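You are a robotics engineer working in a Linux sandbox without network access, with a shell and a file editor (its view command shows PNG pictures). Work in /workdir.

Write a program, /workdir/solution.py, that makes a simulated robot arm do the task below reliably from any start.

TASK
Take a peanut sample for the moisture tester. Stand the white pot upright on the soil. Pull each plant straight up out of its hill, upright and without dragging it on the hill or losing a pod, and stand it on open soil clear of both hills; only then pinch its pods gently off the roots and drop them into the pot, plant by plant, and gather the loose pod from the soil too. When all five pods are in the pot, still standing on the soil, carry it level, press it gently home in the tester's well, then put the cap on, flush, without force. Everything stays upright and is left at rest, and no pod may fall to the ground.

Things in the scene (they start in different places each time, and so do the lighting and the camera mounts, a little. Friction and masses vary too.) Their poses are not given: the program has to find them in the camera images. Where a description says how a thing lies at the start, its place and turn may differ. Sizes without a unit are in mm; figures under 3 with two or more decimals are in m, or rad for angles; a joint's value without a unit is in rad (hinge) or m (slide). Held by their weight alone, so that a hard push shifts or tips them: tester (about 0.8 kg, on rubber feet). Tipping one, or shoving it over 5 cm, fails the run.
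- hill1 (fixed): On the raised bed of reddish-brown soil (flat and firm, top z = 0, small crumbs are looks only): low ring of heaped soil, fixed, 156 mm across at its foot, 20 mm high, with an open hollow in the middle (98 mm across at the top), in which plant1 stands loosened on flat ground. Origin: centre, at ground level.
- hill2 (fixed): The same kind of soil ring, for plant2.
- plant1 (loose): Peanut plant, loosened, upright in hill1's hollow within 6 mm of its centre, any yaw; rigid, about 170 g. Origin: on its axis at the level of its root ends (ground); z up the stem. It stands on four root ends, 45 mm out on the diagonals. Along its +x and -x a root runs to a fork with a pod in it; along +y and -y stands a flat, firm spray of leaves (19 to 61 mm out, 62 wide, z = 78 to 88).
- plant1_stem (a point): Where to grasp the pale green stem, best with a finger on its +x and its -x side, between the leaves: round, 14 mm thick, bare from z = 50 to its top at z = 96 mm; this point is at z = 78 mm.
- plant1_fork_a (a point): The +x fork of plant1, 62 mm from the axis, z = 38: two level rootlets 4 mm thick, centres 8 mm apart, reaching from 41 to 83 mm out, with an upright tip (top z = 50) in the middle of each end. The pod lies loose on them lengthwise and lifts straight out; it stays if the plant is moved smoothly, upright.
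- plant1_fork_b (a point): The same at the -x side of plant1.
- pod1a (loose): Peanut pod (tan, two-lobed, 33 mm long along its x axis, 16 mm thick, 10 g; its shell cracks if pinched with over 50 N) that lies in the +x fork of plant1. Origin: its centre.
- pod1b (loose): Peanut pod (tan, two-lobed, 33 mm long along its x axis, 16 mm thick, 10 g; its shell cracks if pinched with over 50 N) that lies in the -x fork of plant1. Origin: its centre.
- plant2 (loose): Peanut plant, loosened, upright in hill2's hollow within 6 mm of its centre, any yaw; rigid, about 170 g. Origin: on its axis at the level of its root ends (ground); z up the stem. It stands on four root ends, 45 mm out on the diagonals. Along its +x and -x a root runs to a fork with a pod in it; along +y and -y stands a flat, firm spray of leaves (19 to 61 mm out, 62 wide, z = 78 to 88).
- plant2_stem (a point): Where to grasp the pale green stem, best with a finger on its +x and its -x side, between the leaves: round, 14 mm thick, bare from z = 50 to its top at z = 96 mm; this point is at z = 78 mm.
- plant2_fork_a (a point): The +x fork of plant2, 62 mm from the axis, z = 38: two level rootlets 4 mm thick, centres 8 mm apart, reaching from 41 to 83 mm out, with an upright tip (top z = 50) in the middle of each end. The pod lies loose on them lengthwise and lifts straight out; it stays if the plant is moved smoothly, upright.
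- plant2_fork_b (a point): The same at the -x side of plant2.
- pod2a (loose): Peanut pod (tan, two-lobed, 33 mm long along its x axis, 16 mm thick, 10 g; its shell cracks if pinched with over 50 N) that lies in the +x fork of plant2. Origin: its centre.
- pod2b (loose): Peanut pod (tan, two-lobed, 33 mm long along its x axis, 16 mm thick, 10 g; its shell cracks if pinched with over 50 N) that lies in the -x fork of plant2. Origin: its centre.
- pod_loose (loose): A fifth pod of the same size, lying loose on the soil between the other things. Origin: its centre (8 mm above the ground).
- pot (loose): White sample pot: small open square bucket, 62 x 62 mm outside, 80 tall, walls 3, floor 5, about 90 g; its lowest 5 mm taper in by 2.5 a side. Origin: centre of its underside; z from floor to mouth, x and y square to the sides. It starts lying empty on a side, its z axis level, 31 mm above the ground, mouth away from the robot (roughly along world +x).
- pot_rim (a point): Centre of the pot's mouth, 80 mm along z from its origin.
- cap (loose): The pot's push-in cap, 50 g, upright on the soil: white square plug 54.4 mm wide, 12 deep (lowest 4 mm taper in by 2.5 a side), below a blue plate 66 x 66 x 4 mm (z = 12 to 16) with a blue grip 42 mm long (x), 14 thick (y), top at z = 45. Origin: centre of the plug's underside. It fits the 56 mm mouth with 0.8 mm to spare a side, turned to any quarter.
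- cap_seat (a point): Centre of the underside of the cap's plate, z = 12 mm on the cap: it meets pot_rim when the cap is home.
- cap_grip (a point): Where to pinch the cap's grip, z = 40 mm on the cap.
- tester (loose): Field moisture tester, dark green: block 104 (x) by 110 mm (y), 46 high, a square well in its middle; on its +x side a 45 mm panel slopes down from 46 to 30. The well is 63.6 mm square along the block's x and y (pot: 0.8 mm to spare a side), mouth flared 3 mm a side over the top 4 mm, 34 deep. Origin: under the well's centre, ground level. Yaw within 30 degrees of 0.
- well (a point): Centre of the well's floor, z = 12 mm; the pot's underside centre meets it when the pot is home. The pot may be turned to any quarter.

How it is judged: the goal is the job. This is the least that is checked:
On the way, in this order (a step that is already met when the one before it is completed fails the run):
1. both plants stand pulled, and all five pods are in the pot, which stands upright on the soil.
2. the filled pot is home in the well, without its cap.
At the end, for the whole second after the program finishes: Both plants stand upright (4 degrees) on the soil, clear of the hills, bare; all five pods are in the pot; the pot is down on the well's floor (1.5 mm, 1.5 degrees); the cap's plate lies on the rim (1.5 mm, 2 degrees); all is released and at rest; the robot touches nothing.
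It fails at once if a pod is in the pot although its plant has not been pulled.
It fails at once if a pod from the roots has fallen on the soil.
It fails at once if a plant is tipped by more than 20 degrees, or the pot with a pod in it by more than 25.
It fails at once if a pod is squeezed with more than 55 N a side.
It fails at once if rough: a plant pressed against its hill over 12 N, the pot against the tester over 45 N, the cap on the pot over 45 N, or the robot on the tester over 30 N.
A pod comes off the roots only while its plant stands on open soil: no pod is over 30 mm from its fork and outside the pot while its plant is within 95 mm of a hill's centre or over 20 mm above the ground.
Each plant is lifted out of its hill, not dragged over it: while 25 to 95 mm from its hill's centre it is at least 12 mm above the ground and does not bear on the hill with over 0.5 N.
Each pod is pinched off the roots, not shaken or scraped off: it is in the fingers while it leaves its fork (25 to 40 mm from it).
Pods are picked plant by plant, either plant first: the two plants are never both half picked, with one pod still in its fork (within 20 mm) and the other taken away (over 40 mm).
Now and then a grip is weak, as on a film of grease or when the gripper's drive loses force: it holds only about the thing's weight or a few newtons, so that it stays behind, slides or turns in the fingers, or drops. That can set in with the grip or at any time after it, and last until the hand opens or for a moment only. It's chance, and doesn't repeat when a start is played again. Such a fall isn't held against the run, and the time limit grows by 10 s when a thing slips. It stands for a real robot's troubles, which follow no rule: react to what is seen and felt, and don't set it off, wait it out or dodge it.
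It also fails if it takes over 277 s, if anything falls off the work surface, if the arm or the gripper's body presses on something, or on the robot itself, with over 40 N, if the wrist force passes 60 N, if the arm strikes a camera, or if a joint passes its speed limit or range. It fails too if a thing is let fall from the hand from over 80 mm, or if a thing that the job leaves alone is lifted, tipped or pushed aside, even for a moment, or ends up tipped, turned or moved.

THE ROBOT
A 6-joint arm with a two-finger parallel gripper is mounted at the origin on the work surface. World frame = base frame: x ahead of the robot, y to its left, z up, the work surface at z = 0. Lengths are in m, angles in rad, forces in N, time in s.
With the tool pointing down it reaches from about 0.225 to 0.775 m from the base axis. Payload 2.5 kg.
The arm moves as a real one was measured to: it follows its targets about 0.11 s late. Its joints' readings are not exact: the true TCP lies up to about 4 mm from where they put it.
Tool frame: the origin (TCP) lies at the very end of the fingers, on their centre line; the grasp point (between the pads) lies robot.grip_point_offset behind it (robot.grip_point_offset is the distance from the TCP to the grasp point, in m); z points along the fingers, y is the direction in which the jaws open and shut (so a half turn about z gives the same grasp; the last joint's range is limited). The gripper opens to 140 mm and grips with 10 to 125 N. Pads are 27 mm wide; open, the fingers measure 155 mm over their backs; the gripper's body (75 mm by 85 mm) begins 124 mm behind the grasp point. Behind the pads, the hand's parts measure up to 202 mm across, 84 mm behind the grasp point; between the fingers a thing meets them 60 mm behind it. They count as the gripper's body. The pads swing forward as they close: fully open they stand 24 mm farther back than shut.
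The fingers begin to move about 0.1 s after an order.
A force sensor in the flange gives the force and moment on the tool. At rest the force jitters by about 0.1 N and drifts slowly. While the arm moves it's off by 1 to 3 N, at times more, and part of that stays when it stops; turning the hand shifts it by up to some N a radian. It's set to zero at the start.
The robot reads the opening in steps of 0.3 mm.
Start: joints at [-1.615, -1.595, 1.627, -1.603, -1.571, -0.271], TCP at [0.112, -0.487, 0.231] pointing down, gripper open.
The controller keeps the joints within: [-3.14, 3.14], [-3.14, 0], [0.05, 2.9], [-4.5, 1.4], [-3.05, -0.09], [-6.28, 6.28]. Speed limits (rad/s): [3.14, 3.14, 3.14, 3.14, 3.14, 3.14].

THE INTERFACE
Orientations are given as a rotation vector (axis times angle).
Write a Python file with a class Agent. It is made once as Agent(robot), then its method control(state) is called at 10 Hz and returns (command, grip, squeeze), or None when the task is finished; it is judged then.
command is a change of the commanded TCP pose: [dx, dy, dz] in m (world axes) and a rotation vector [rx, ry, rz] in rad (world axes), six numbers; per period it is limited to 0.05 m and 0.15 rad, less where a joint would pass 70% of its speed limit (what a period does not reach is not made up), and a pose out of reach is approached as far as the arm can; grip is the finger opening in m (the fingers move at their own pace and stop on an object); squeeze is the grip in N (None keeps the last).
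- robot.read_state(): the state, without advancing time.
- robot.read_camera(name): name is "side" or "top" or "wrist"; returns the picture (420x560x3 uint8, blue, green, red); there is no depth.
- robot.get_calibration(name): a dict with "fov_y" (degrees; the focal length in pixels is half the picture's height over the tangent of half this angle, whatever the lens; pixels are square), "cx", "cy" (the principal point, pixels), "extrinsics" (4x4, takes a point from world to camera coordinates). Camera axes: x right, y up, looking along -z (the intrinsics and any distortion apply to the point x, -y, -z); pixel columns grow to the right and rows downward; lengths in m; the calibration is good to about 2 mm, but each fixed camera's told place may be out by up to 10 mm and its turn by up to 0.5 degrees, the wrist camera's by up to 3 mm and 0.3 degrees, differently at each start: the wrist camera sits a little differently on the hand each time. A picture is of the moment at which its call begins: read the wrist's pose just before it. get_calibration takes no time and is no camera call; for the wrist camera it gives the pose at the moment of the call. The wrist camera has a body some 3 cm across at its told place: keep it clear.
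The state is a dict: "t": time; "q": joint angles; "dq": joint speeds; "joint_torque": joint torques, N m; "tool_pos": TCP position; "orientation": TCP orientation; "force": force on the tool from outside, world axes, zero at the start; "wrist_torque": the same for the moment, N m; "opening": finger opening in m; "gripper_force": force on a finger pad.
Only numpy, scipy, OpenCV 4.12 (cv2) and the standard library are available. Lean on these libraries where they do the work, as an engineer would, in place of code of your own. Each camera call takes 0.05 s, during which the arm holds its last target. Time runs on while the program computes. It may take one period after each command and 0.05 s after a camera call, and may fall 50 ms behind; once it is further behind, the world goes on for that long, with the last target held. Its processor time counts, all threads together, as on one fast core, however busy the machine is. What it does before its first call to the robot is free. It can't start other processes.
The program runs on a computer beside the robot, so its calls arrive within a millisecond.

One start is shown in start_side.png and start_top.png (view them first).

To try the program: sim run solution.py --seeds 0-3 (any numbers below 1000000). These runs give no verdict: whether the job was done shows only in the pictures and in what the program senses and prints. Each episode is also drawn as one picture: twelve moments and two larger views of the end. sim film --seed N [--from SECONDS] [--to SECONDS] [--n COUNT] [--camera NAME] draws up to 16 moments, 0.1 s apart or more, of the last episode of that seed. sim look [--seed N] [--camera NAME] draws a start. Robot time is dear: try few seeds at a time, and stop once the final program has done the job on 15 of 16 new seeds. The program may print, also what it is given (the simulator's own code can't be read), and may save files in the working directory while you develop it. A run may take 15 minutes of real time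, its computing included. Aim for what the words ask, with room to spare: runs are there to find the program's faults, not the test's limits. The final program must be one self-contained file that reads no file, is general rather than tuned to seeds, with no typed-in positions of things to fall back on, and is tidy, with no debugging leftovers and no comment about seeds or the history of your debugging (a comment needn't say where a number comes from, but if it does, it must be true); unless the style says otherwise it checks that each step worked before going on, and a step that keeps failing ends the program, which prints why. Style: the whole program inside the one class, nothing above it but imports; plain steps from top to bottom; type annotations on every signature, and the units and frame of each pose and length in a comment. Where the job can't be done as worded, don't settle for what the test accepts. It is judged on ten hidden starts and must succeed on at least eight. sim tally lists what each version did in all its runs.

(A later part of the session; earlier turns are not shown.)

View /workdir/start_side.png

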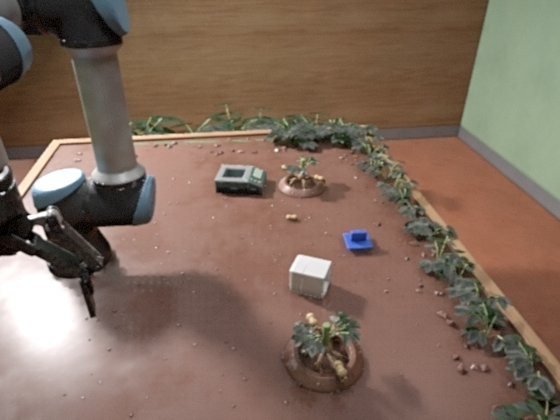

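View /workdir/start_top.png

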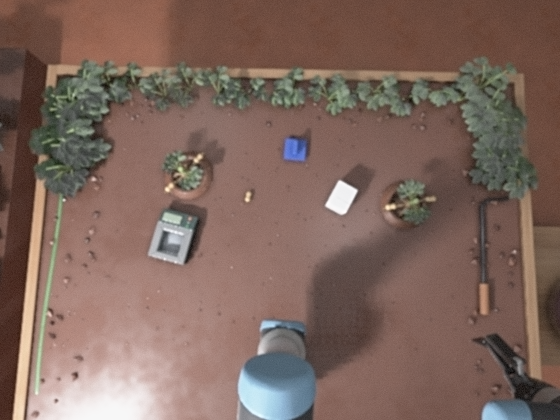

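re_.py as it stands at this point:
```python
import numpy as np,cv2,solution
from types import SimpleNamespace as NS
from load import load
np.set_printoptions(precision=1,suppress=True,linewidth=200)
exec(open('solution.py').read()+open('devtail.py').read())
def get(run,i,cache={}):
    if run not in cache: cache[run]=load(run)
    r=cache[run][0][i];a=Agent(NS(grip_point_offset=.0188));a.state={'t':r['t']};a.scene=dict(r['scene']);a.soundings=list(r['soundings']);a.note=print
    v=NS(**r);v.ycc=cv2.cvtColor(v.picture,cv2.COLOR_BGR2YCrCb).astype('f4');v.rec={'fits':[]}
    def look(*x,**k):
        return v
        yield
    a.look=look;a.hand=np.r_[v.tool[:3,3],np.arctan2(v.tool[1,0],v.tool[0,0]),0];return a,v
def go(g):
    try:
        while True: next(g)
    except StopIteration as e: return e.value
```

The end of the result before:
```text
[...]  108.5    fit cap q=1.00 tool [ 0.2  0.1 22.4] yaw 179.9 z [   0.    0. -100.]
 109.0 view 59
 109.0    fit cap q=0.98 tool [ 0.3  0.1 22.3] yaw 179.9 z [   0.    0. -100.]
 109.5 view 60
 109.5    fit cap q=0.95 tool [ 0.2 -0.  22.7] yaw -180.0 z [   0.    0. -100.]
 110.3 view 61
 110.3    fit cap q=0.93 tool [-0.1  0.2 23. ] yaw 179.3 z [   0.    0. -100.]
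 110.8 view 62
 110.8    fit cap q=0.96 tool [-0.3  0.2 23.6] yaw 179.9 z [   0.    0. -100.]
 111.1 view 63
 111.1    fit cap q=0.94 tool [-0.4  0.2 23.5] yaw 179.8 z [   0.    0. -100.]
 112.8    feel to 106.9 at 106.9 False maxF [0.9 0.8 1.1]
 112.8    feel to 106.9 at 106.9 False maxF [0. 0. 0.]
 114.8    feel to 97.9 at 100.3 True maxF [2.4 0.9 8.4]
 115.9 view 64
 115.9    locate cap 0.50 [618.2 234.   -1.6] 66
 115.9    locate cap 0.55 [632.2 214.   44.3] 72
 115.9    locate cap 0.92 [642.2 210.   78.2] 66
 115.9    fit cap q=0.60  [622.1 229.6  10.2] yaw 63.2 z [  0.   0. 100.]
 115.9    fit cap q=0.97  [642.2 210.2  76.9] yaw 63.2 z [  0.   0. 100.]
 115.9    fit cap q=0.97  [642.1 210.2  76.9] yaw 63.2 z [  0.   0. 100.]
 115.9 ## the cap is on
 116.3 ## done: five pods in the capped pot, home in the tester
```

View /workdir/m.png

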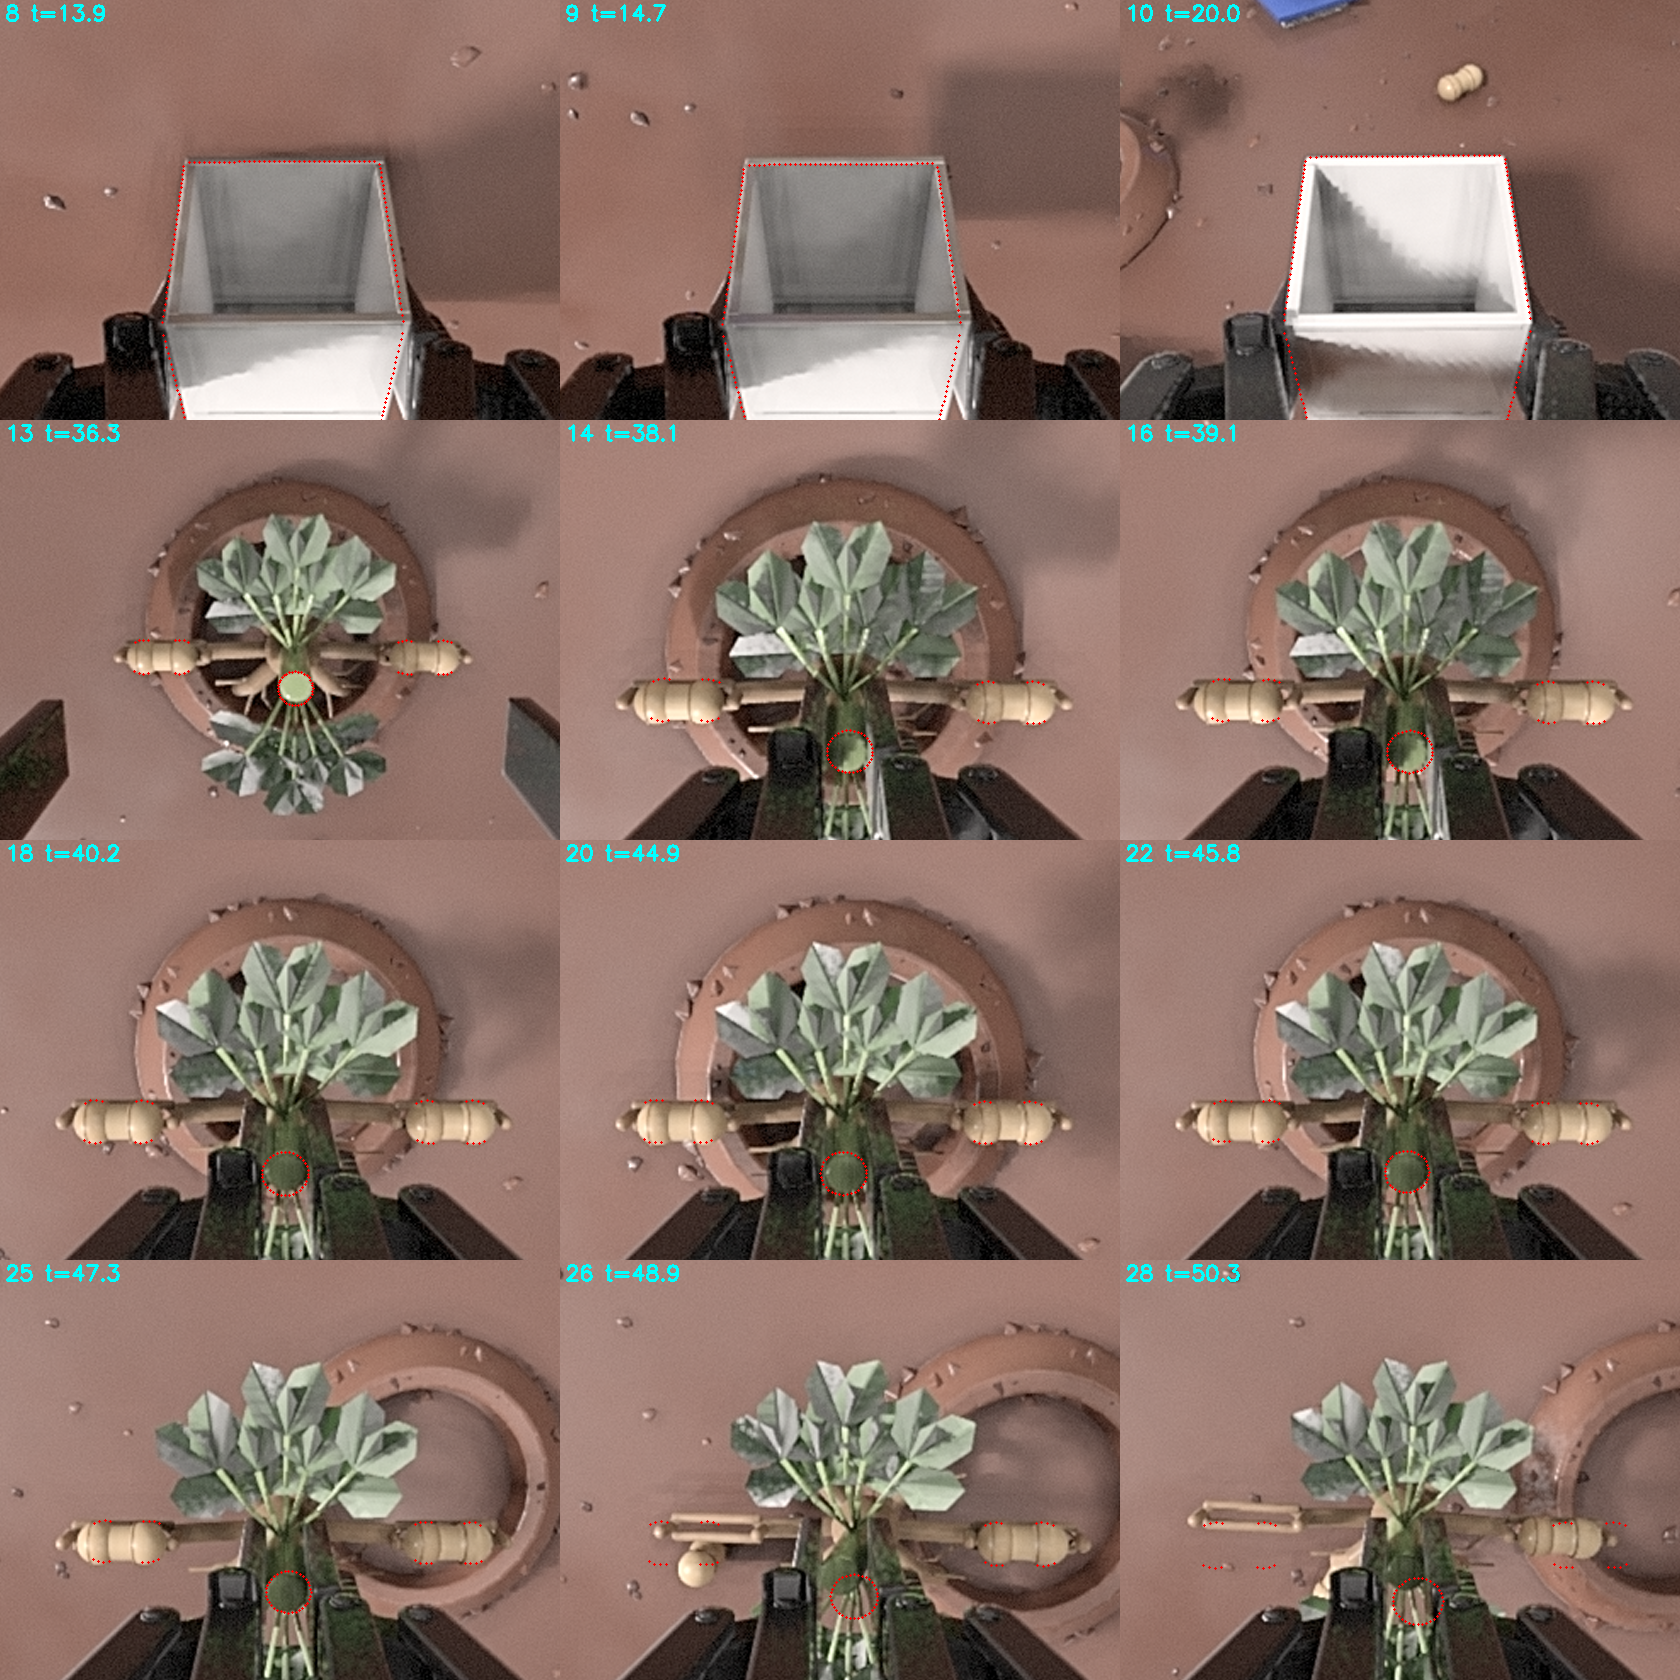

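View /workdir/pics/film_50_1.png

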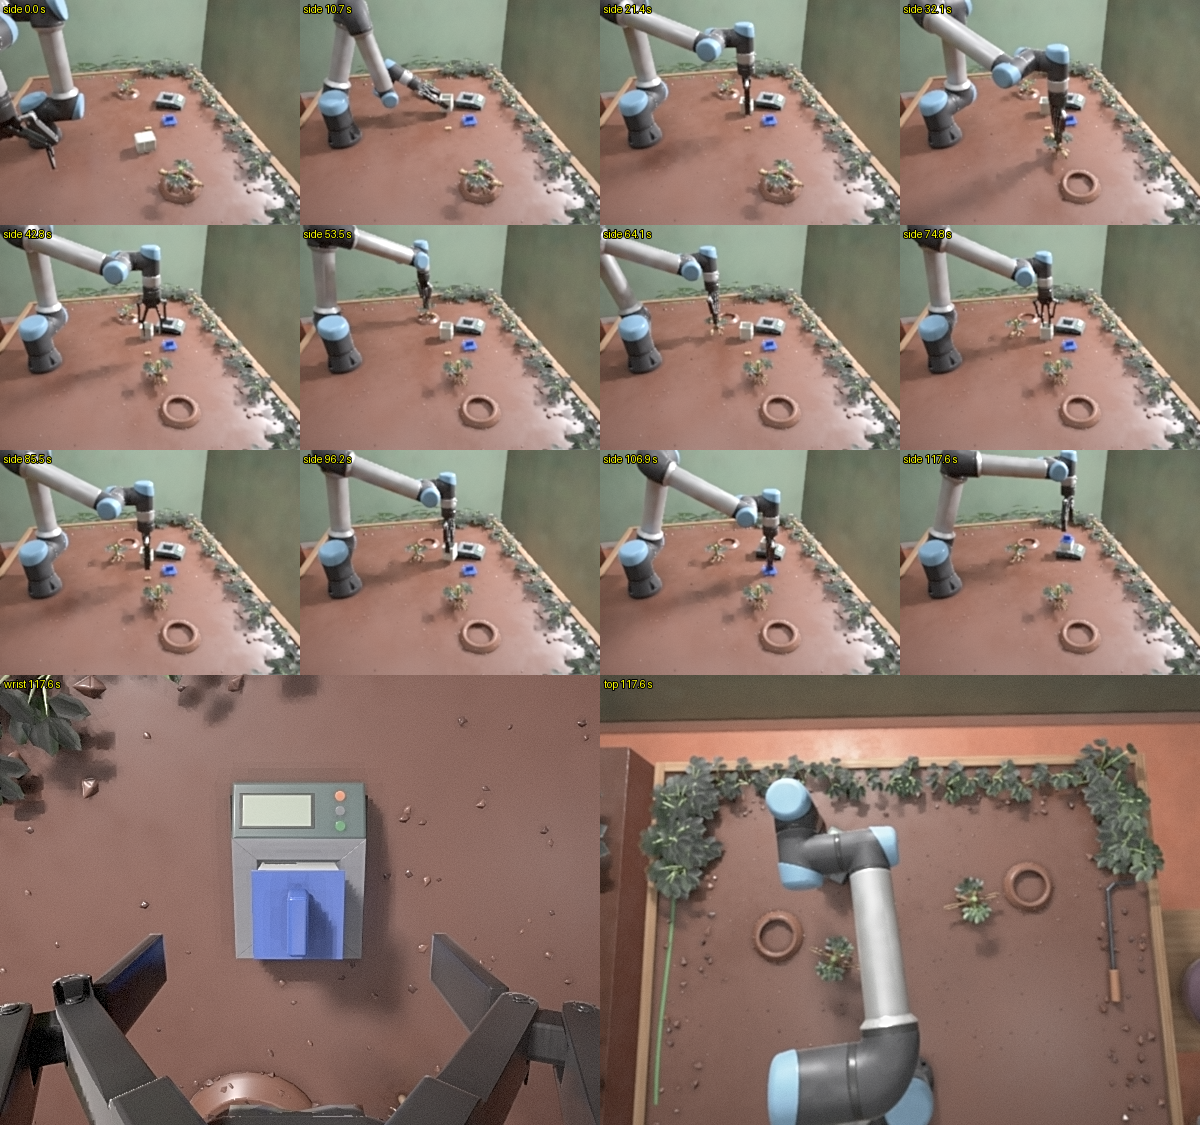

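```bash
cd /workdir; python3 -c "
from re_ import *
for k,a,b in (0,6.8,8.6),(1,19.6,20.9),(0,46.5,51.5),(1,11.5,13.0):
  V,L,T=load(k);print()
  for st,h,g,sq in L:
    if a<st['t']<b: print(round(st['t'],2),h[:3]*1e3,st['tool_pos']*1e3,st['force'],round(st['opening']*1e3,1),round(st['gripper_force'],1),g,sq)
for k,r,n in (0,14,5),(0,20,9),(1,11,9),(1,24,5),(1,30,8):
  a,v0=get(k,r);m=np.maximum(a.colour(v0,'green'),a.colour(v0,'tan'))>.5;m&=~a.finger_mask(v0);m[:120]=0;m[300:]=0;m[:,:140]=0;m[:,430:]=0
  def g(v):
    y=np.log(v.ycc[...,0]+10);return np.clip(128+(y-cv2.GaussianBlur(y,(0,0),3))*200,0,255).astype('u1')
  p=cv2.goodFeaturesToTrack(g(v0),80,.02,5,mask=cv2.erode(m.astype('u1'),np.ones((7,7))))
  print(len(p),end=': ')
  for i in range(r+1,r+n):
    _,v=get(k,i);q,s,e=cv2.calcOpticalFlowPyrLK(g(v0),g(v),p,None,winSize=(13,13),maxLevel=2);d=np.linalg.norm(q-p,axis=2)[:,0];print(np.percentile(d,[50,75]),end=' ')
  print()
"
```

```text

6.84 [ 462.9 -152.5   32.5] [ 462.7 -152.5   23.6] [-5.7 -3.4  1.6] 62.0 1.9 0.0 20.0
6.94 [ 462.9 -152.5   42.7] [ 462.8 -152.5   32.6] [-5.9 -3.1  2.4] 62.0 1.9 0.0 20.0
7.04 [ 462.9 -152.5   52.1] [ 462.9 -152.5   42.4] [-5.9 -3.7  2.5] 62.0 2.5 0.0 20.0
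7.14 [ 462.9 -152.5   58.9] [ 462.9 -152.5   51.4] [-5.9 -2.8  3.6] 61.7 2.6 0.0 20.0
7.24 [ 462.9 -152.5   61.6] [ 463.  -152.6   58. ] [-4.9 -2.8  1.6] 61.7 2.6 0.0 20.0
7.39 [ 462.9 -152.5   61.6] [ 462.9 -152.6   61.4] [-5.6 -3.9  2.3] 61.7 2.6 0.0 20.0
7.49 [ 462.9 -152.5   61.6] [ 462.9 -152.5   61.6] [-5.3 -4.   1.8] 61.7 2.5 0.0 20.0
7.59 [ 462.9 -152.5   61.6] [ 462.9 -152.5   61.6] [-4.7 -3.7  2.7] 60.3 11.5 0.0 11.0
7.69 [ 462.9 -152.5   61.6] [ 462.9 -152.5   61.7] [-4.3 -3.5  2.7] 60.3 11.5 0.0 11.0
7.79 [ 462.9 -152.5   58.6] [ 462.9 -152.6   61.3] [-4.  -1.7 15.5] 60.3 12.6 0.0 11.0
7.89 [ 462.9 -152.5   61.4] [ 463.  -152.6   61. ] [-4.1 -1.  21.7] 60.3 13.8 0.0 11.0
7.99 [ 462.9 -152.5   61.4] [ 462.9 -152.5   61.5] [-5.4 -3.5  5.6] 60.3 12.3 0.095 11.0
8.09 [ 462.9 -152.5   61.4] [ 462.9 -152.5   61.4] [-5.1 -3.2  2.6] 82.7 0.0 0.095 11.0
8.19 [ 462.9 -152.5   61.4] [ 462.9 -152.5   61.4] [-5.  -3.4  2.6] 94.9 0.0 0.095 11.0
8.29 [ 465.4 -152.3   65. ] [ 463.3 -152.4   62.1] [-5.5 -3.4  2. ] 94.9 0.0 0.095 11.0
8.39 [ 471.9 -151.6   74.4] [ 466.1 -152.1   66.2] [-6.8 -3.7  2.3] 94.9 0.0 0.095 11.0
8.49 [ 480.8 -150.7   87.2] [ 472.4 -151.5   75.1] [-6.1 -3.1  2.4] 94.9 0.0 0.095 11.0
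8.59 [ 490.5 -149.7  101.1] [ 481.  -150.8   87.4] [-6.  -3.6  1.2] 94.9 0.0 0.095 11.0

19.63 [495.  -17.4   3.6] [494.9 -17.4   4.1] [ 1.6  3.6 -0. ] 35.9 0.0 0.036 11.0
19.73 [495.  -17.4   3.1] [494.9 -17.4   3.6] [1.3 3.6 0.2] 35.9 0.0 0.036 11.0
19.83 [495.  -17.4   3.1] [494.9 -17.4   3.2] [ 1.4  3.5 -0.3] 35.9 0.0 0.036 20.0
19.93 [495.  -17.4   3.1] [494.9 -17.4   3.1] [1.3 3.4 0.2] 35.9 0.0 0.0 20.0
20.03 [495.  -17.4   3.1] [494.9 -17.4   3.1] [0.9 3.5 2.4] 13.9 16.4 0.0 20.0
20.13 [495.  -17.4   3.1] [495.  -17.4   3.2] [1.1 3.2 0.9] 13.6 20.1 0.0 20.0
20.23 [495.  -17.4   7.5] [494.8 -17.3   4. ] [ 1.2  4.2 -1.1] 13.6 20.0 0.0 20.0
20.33 [495.  -17.4  19. ] [494.7 -17.3   8.8] [ 1.4  4.3 -2. ] 15.6 2.0 0.0 20.0
20.43 [495.  -17.4  35.4] [494.8 -17.3  19.9] [ 2.3  4.9 -2.3] 14.6 0.0 0.0 20.0
20.53 [495.  -17.4  54.1] [495.  -17.4  35.6] [2.2 4.7 0.3] 0.0 0.0 0.0 20.0
20.63 [495.  -17.4  54.1] [495.6 -17.5  50.3] [1.3 3.2 1.9] 0.0 0.0 0.036 20.0
20.73 [495.  -17.4  54.1] [495.2 -17.4  53.7] [1.1 3.8 0.9] 22.4 0.0 0.036 20.0
20.83 [495.  -17.4  54.1] [495.  -17.4  54.1] [1.  3.3 0.4] 35.9 0.0 0.036 20.0

46.58 [ 543.9 -360.3  104.8] [ 544.1 -361.6  104.6] [-5.8 -4.6 -1.8] 12.9 21.3 0.0 20.0
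46.68 [ 543.2 -355.6  104.8] [ 543.7 -359.6  104.6] [-6.7 -4.6 -2.3] 12.9 21.3 0.0 20.0
46.78 [ 541.9 -348.4  104.8] [ 543.  -355.   104.6] [-6.1 -3.9 -1.8] 12.9 21.3 0.0 20.0
46.93 [ 540.3 -338.8  104.7] [ 541.6 -346.9  104.6] [-6.  -3.9 -1.5] 12.9 21.3 0.0 20.0
47.03 [ 538.4 -327.4  104.6] [ 540.1 -338.3  104.5] [-6.5 -4.1 -2. ] 12.9 21.3 0.0 20.0
47.13 [ 536.2 -314.5  104.5] [ 538.3 -327.1  104.4] [-6.4 -4.  -0.9] 12.9 21.3 0.0 20.0
47.23 [ 533.8 -300.4  104.4] [ 536.1 -314.3  104.3] [-5.8 -3.6 -2. ] 12.9 21.3 0.0 20.0
47.33 [ 531.3 -285.6  104.3] [ 533.8 -300.3  104.2] [-5.4 -4.2 -1.2] 12.9 21.3 0.0 20.0
47.48 [ 531.3 -285.6  103.3] [ 531.5 -286.6  104.1] [-6.9 -3.6 -1.8] 12.9 21.3 0.0 11.0
47.58 [ 531.3 -285.6  100.8] [ 531.3 -285.7  103. ] [-6.5 -4.5 -1.4] 12.9 21.3 0.0 11.0
47.68 [ 531.3 -285.6   97.2] [ 531.3 -285.6  100.5] [-6.7 -3.9 -0.6] 12.9 21.3 0.0 11.0
47.78 [ 531.3 -285.6   93. ] [ 531.2 -285.6   97. ] [-6.2 -3.8 -1.9] 12.9 21.3 0.0 11.0
47.88 [ 531.3 -285.6   88.4] [ 531.2 -285.6   92.7] [-5.5 -2.3 -1.8] 12.9 21.3 0.0 11.0
47.98 [ 531.3 -285.6   84.2] [ 531.2 -285.6   88.4] [-5.5 -3.5 -2.1] 12.9 21.3 0.0 11.0
48.08 [ 531.3 -285.6   80.6] [ 531.2 -285.6   84.2] [-6.5 -3.9 -2.2] 12.9 21.3 0.0 11.0
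48.18 [ 531.3 -285.6   78.1] [ 531.2 -285.5   80.6] [-6.5 -4.3 -1.7] 12.9 21.3 0.0 11.0
48.28 [ 531.3 -285.6   77.1] [ 531.1 -285.5   78.2] [-7.2 -3.9 -1.8] 12.9 21.3 0.0 11.0
48.38 [ 531.3 -285.6   77.1] [ 531.1 -285.5   77.2] [-6.7 -4.  -1.5] 12.9 21.3 0.02 11.0
48.48 [ 531.3 -285.6   77.1] [ 531.2 -285.6   77.1] [-6.3 -3.5 -0.1] 20.0 0.1 0.02 11.0
48.58 [ 531.3 -285.6   77.1] [ 531.2 -285.6   77.1] [-6.3 -3.5  0.2] 20.0 0.2 0.02 20.0
48.68 [ 531.3 -285.6   77.1] [ 531.2 -285.6   77.1] [-6.4 -3.7 -0.2] 20.0 0.1 0.0 20.0
48.78 [ 531.3 -285.6   77.1] [ 531.2 -286.    77.2] [-6.8 -5.5  0.6] 15.6 18.2 0.0 20.0
48.88 [ 531.3 -285.6   77.1] [ 531.2 -286.    77.2] [-6.6 -5.6  0.7] 15.6 18.2 0.0 20.0
49.03 [ 531.3 -285.6   78.7] [ 531.1 -286.    77.5] [-6.3 -6.1  0.1] 15.6 18.1 0.0 20.0
49.13 [ 531.3 -285.6   82.4] [ 531.2 -285.9   79.1] [-6.7 -5.7 -0. ] 15.3 18.2 0.0 20.0
49.23 [ 531.3 -285.6   86.9] [ 531.3 -285.8   82.7] [-6.8 -3.2  0.5] 13.6 18.6 0.0 20.0
49.33 [ 531.3 -285.6   90.6] [ 531.2 -285.6   86.7] [-6.  -3.1 -1.4] 12.5 19.3 0.0 20.0
49.43 [ 531.3 -285.6   92.2] [ 531.3 -285.6   90. ] [-6.6 -4.1 -1.5] 12.5 19.3 0.0 20.0
49.58 [ 531.7 -285.5   92.5] [ 531.3 -285.6   92. ] [-6.7 -3.7 -2. ] 12.5 19.3 0.0 20.0
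49.68 [ 532.1 -285.4   92.7] [ 531.6 -285.5   92.3] [-6.5 -3.6 -2.2] 12.5 19.3 0.0 20.0
49.78 [ 531.6 -282.9   92.7] [ 531.8 -284.9   92.5] [-6.4 -4.1 -1.9] 12.5 19.3 0.0 20.0
49.88 [ 530.2 -276.    92.7] [ 531.2 -281.9   92.5] [-6.1 -5.3 -1.4] 12.5 19.3 0.0 20.0
49.98 [ 528.1 -265.7   92.7] [ 529.9 -275.3   92.5] [-6.4 -4.1 -1.5] 12.5 19.3 0.0 20.0
50.08 [ 525.6 -253.    92.7] [ 528.  -265.2   92.5] [-4.7 -7.6 -1.1] 12.5 19.3 0.0 20.0
50.18 [ 522.7 -238.8   92.7] [ 525.5 -252.7   92.5] [-6.1 -4.  -2.1] 12.2 22.6 0.0 20.0
50.28 [ 519.8 -224.1   92.7] [ 522.7 -238.7   92.6] [-5.5 -4.6 -2.2] 12.2 22.7 0.0 20.0
50.43 [ 519.8 -224.1   91.9] [ 520.1 -225.1   92.6] [-7.  -3.  -2.1] 12.2 22.7 0.0 11.0
50.53 [ 519.8 -224.1   89.6] [ 519.8 -224.1   91.6] [-6.9 -3.5 -2.3] 12.2 22.7 0.0 11.0
50.63 [ 519.8 -224.1   86.2] [ 519.7 -224.    89.3] [-6.9 -3.7 -1.4] 12.2 22.7 0.0 11.0
50.73 [ 519.8 -224.1   82. ] [ 519.7 -224.    86. ] [-6.4 -3.7 -1. ] 12.2 22.7 0.0 11.0
50.83 [ 519.8 -224.1   77.3] [ 519.7 -224.    81.8] [-7.2 -3.4 -1.3] 12.2 22.7 0.0 11.0
50.93 [ 519.8 -224.1   72.5] [ 519.7 -224.    77.2] [-6.9 -3.5 -1.6] 12.2 22.7 0.0 11.0
51.03 [ 519.8 -224.1   67.8] [ 519.7 -224.1   72.5] [-13.2  -2.6  17.4] 12.2 24.7 0.0 11.0
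51.13 [ 519.8 -224.1   63.6] [ 521.4 -225.2   71.2] [-16.    2.9  50.8] 12.2 27.2 0.0 11.0
51.23 [ 519.8 -224.1   60.2] [ 522.3 -225.2   68.1] [-12.8   6.7  56.5] 12.2 29.7 0.0 11.0

11.57 [524.9 136.1  30.5] [524.8 136.1  30.9] [-1.2  4.5  0.5] 61.7 20.3 0.0 11.0
11.68 [524.9 136.1  30. ] [524.8 136.1  30.4] [-1.3  4.2  0.4] 61.7 20.3 0.0 11.0
11.78 [524.9 136.1  29.5] [524.8 136.1  29.9] [-1.4  4.7  0.2] 61.7 20.3 0.0 11.0
11.88 [524.9 136.1  29. ] [524.8 136.1  29.4] [-1.7  4.2  0.4] 61.7 20.3 0.0 11.0
11.97 [524.9 136.1  28.5] [524.8 136.1  28.9] [-1.7  4.   0.5] 61.7 20.3 0.0 11.0
12.07 [524.9 136.1  28. ] [524.8 136.1  28.4] [-1.5  4.1  0.3] 61.7 20.3 0.0 11.0
12.18 [524.9 136.1  27.5] [524.8 136.1  27.9] [-1.8  4.1  0.5] 61.7 20.3 0.0 11.0
12.28 [524.9 136.1  27. ] [524.8 136.1  27.4] [-1.7  4.3  0.6] 61.7 20.3 0.0 11.0
12.38 [524.9 136.1  26.5] [524.8 136.1  26.9] [-1.9  4.   0.6] 61.7 20.3 0.0 11.0
12.47 [524.9 136.1  26. ] [524.9 136.1  26.6] [-2.9  4.5  4.6] 61.7 20.5 0.0 11.0
12.57 [524.9 136.1  26.7] [525.  136.1  26.6] [-2.9  4.6  5.5] 61.7 20.6 0.0 11.0
12.68 [524.9 136.1  26.7] [524.9 136.1  26.6] [-1.5  4.7  2.4] 61.7 20.3 0.095 11.0
12.78 [524.9 136.1  26.7] [524.9 136.1  26.7] [-2.2  4.7  2.4] 84.1 0.0 0.095 11.0
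12.88 [524.9 136.1  26.7] [524.9 136.1  26.7] [-2.   4.8  2.4] 94.9 0.0 0.095 11.0
12.97 [521.4 137.   29.2] [524.1 136.2  27.1] [-1.2  4.3  2.2] 94.9 0.0 0.095 11.0
80: [0.1 0.1] [0.1 0.2] [0.3 0.6] [0.8 4.1] 
80: [0.1 0.2] [0.1 0.2] [0.2 0.4] [0.3 0.5] [0.2 0.5] [5.3 6.6] [5.7 7. ] [6.4 8. ] 
80: [0.1 0.2] [0.1 0.2] [0.4 0.6] [1.  2.4] [1.  3.6] [0.9 4.3] [0.8 2.8] [0.8 2.4] 
80: [0.1 0.1] [0.1 0.1] [0.2 0.5] [0.9 3.5] 
80: [0.1 0.2] [0.1 0.2] [0.4 0.7] [0.5 0.8] [0.6 1.7] [0.6 2.3] [0.6 1.6]
```

```bash
cd /workdir; python3 -c "
from re_ import *
V,L,T=load(0)
print([(round(st['t'],1),round(st['gripper_force'],1)) for st,*_ in L if 6<st['t']<7.8])
def g(v):
    l,r,y=cv2.split(cv2.cvtColor(v.picture.astype('f4')/255,cv2.COLOR_BGR2Lab));return np.clip(cv2.GaussianBlur(y-r,(0,0),1)*6+60,0,255).astype('u1')
for k,r,n in (0,14,5),(0,20,9),(1,11,9),(1,24,5),(1,30,8):
  a,v0=get(k,r);gr=a.colour(v0,'green')>.5;m=gr|(a.colour(v0,'tan')>.5);m&=~a.finger_mask(v0);m[:120]=0;m[300:]=0;m[:,:140]=0;m[:,430:]=0
  foe=a.project(v0,a.apply(v0.tool,np.array([0,0,1e3])))
  p=cv2.goodFeaturesToTrack(g(v0),80,.02,5,mask=m.astype('u1'));p=p[np.linalg.norm(p[:,0]-foe,axis=1)>70]
  print(len(p),end=': ')
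  for i in range(r+1,r+n):
    _,v=get(k,i);q,s,e=cv2.calcOpticalFlowPyrLK(g(v0),g(v),p,None,winSize=(21,21),maxLevel=2);d=np.linalg.norm(q-p,axis=2)[:,0]
    s=215*(np.linalg.norm(p-foe,axis=2)/np.linalg.norm(q-foe,axis=2)-1)
    print(np.r_[np.percentile(d,[50,75]),np.median(s)],end=' ')
  print()
I=[]
for i in 9,21,22,39,40,42:
  a,v=get(1,i);f=load(1)[0][i]['fits'][-1];im=cv2.resize(v.picture,None,fx=6,fy=6,interpolation=cv2.INTER_CUBIC)
  for p in f[0]: cv2.circle(im,tuple(np.int32((p+.5)*6)),1,(0,0,255),-1)
  I.append(cv2.getRectSubPix(im,(500,500),tuple(map(int,f[0].mean(0)*6))))
for i in 43,44,45,53,55,63:
  a,v=get(1,i);f=max(load(1)[0][i]['fits'],key=lambda f:f[1]);im=cv2.resize(v.picture,None,fx=3,fy=3,interpolation=cv2.INTER_CUBIC)
  for p in f[0]: cv2.circle(im,tuple(np.int32((p+.5)*3)),1,(0,0,255),-1)
  I.append(cv2.getRectSubPix(im,(500,500),tuple(map(int,f[0].mean(0)*3))))
cv2.imwrite('m.png',np.vstack([np.hstack(I[i:i+3]) for i in range(0,12,3)]))
"
```

View /workdir/m.png

```text
[(6.1, 0.0), (6.2, 0.0), (6.3, 1.3), (6.4, 20.4), (6.5, 20.4), (6.6, 2.8), (6.7, 2.4), (6.8, 1.9), (6.9, 1.9), (7.0, 2.5), (7.1, 2.6), (7.2, 2.6), (7.4, 2.6), (7.5, 2.5), (7.6, 11.5), (7.7, 11.5), (7.8, 12.6)]
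60: [0.1 0.2 0.1] [0.2 0.3 0. ] [0.4 1.2 0.1] [2.  6.  0.3] 
59: [0.1 0.2 0.1] [0.2 0.3 0.1] [0.3 0.7 0.1] [0.4 0.7 0.1] [ 0.4  0.7 -0. ] [ 6.3  7.9 11. ] [ 6.4  8.4 13. ] [ 7.5  9.6 16.9] 
69: [ 0.1  0.2 -0. ] [ 0.2  0.3 -0.1] [0.5 1.3 0.1] [ 1.1  2.1 -0.8] [ 1.2  2.5 -0.9] [ 1.1  2.1 -0.4] [ 1.1  2.  -0.6] [ 1.   2.2 -1. ] 
68: [0.2 0.2 0.1] [0.2 0.2 0.1] [0.5 0.7 0.1] [1.  2.3 0.6] 
63: [ 0.2  0.3 -0.2] [ 0.2  0.5 -0. ] [ 0.5  1.1 -0.2] [ 0.5  1.1 -0.4] [ 0.6  1.3 -0.3] [ 0.6  0.9 -0.2] [ 0.6  1.1 -0.3]
```

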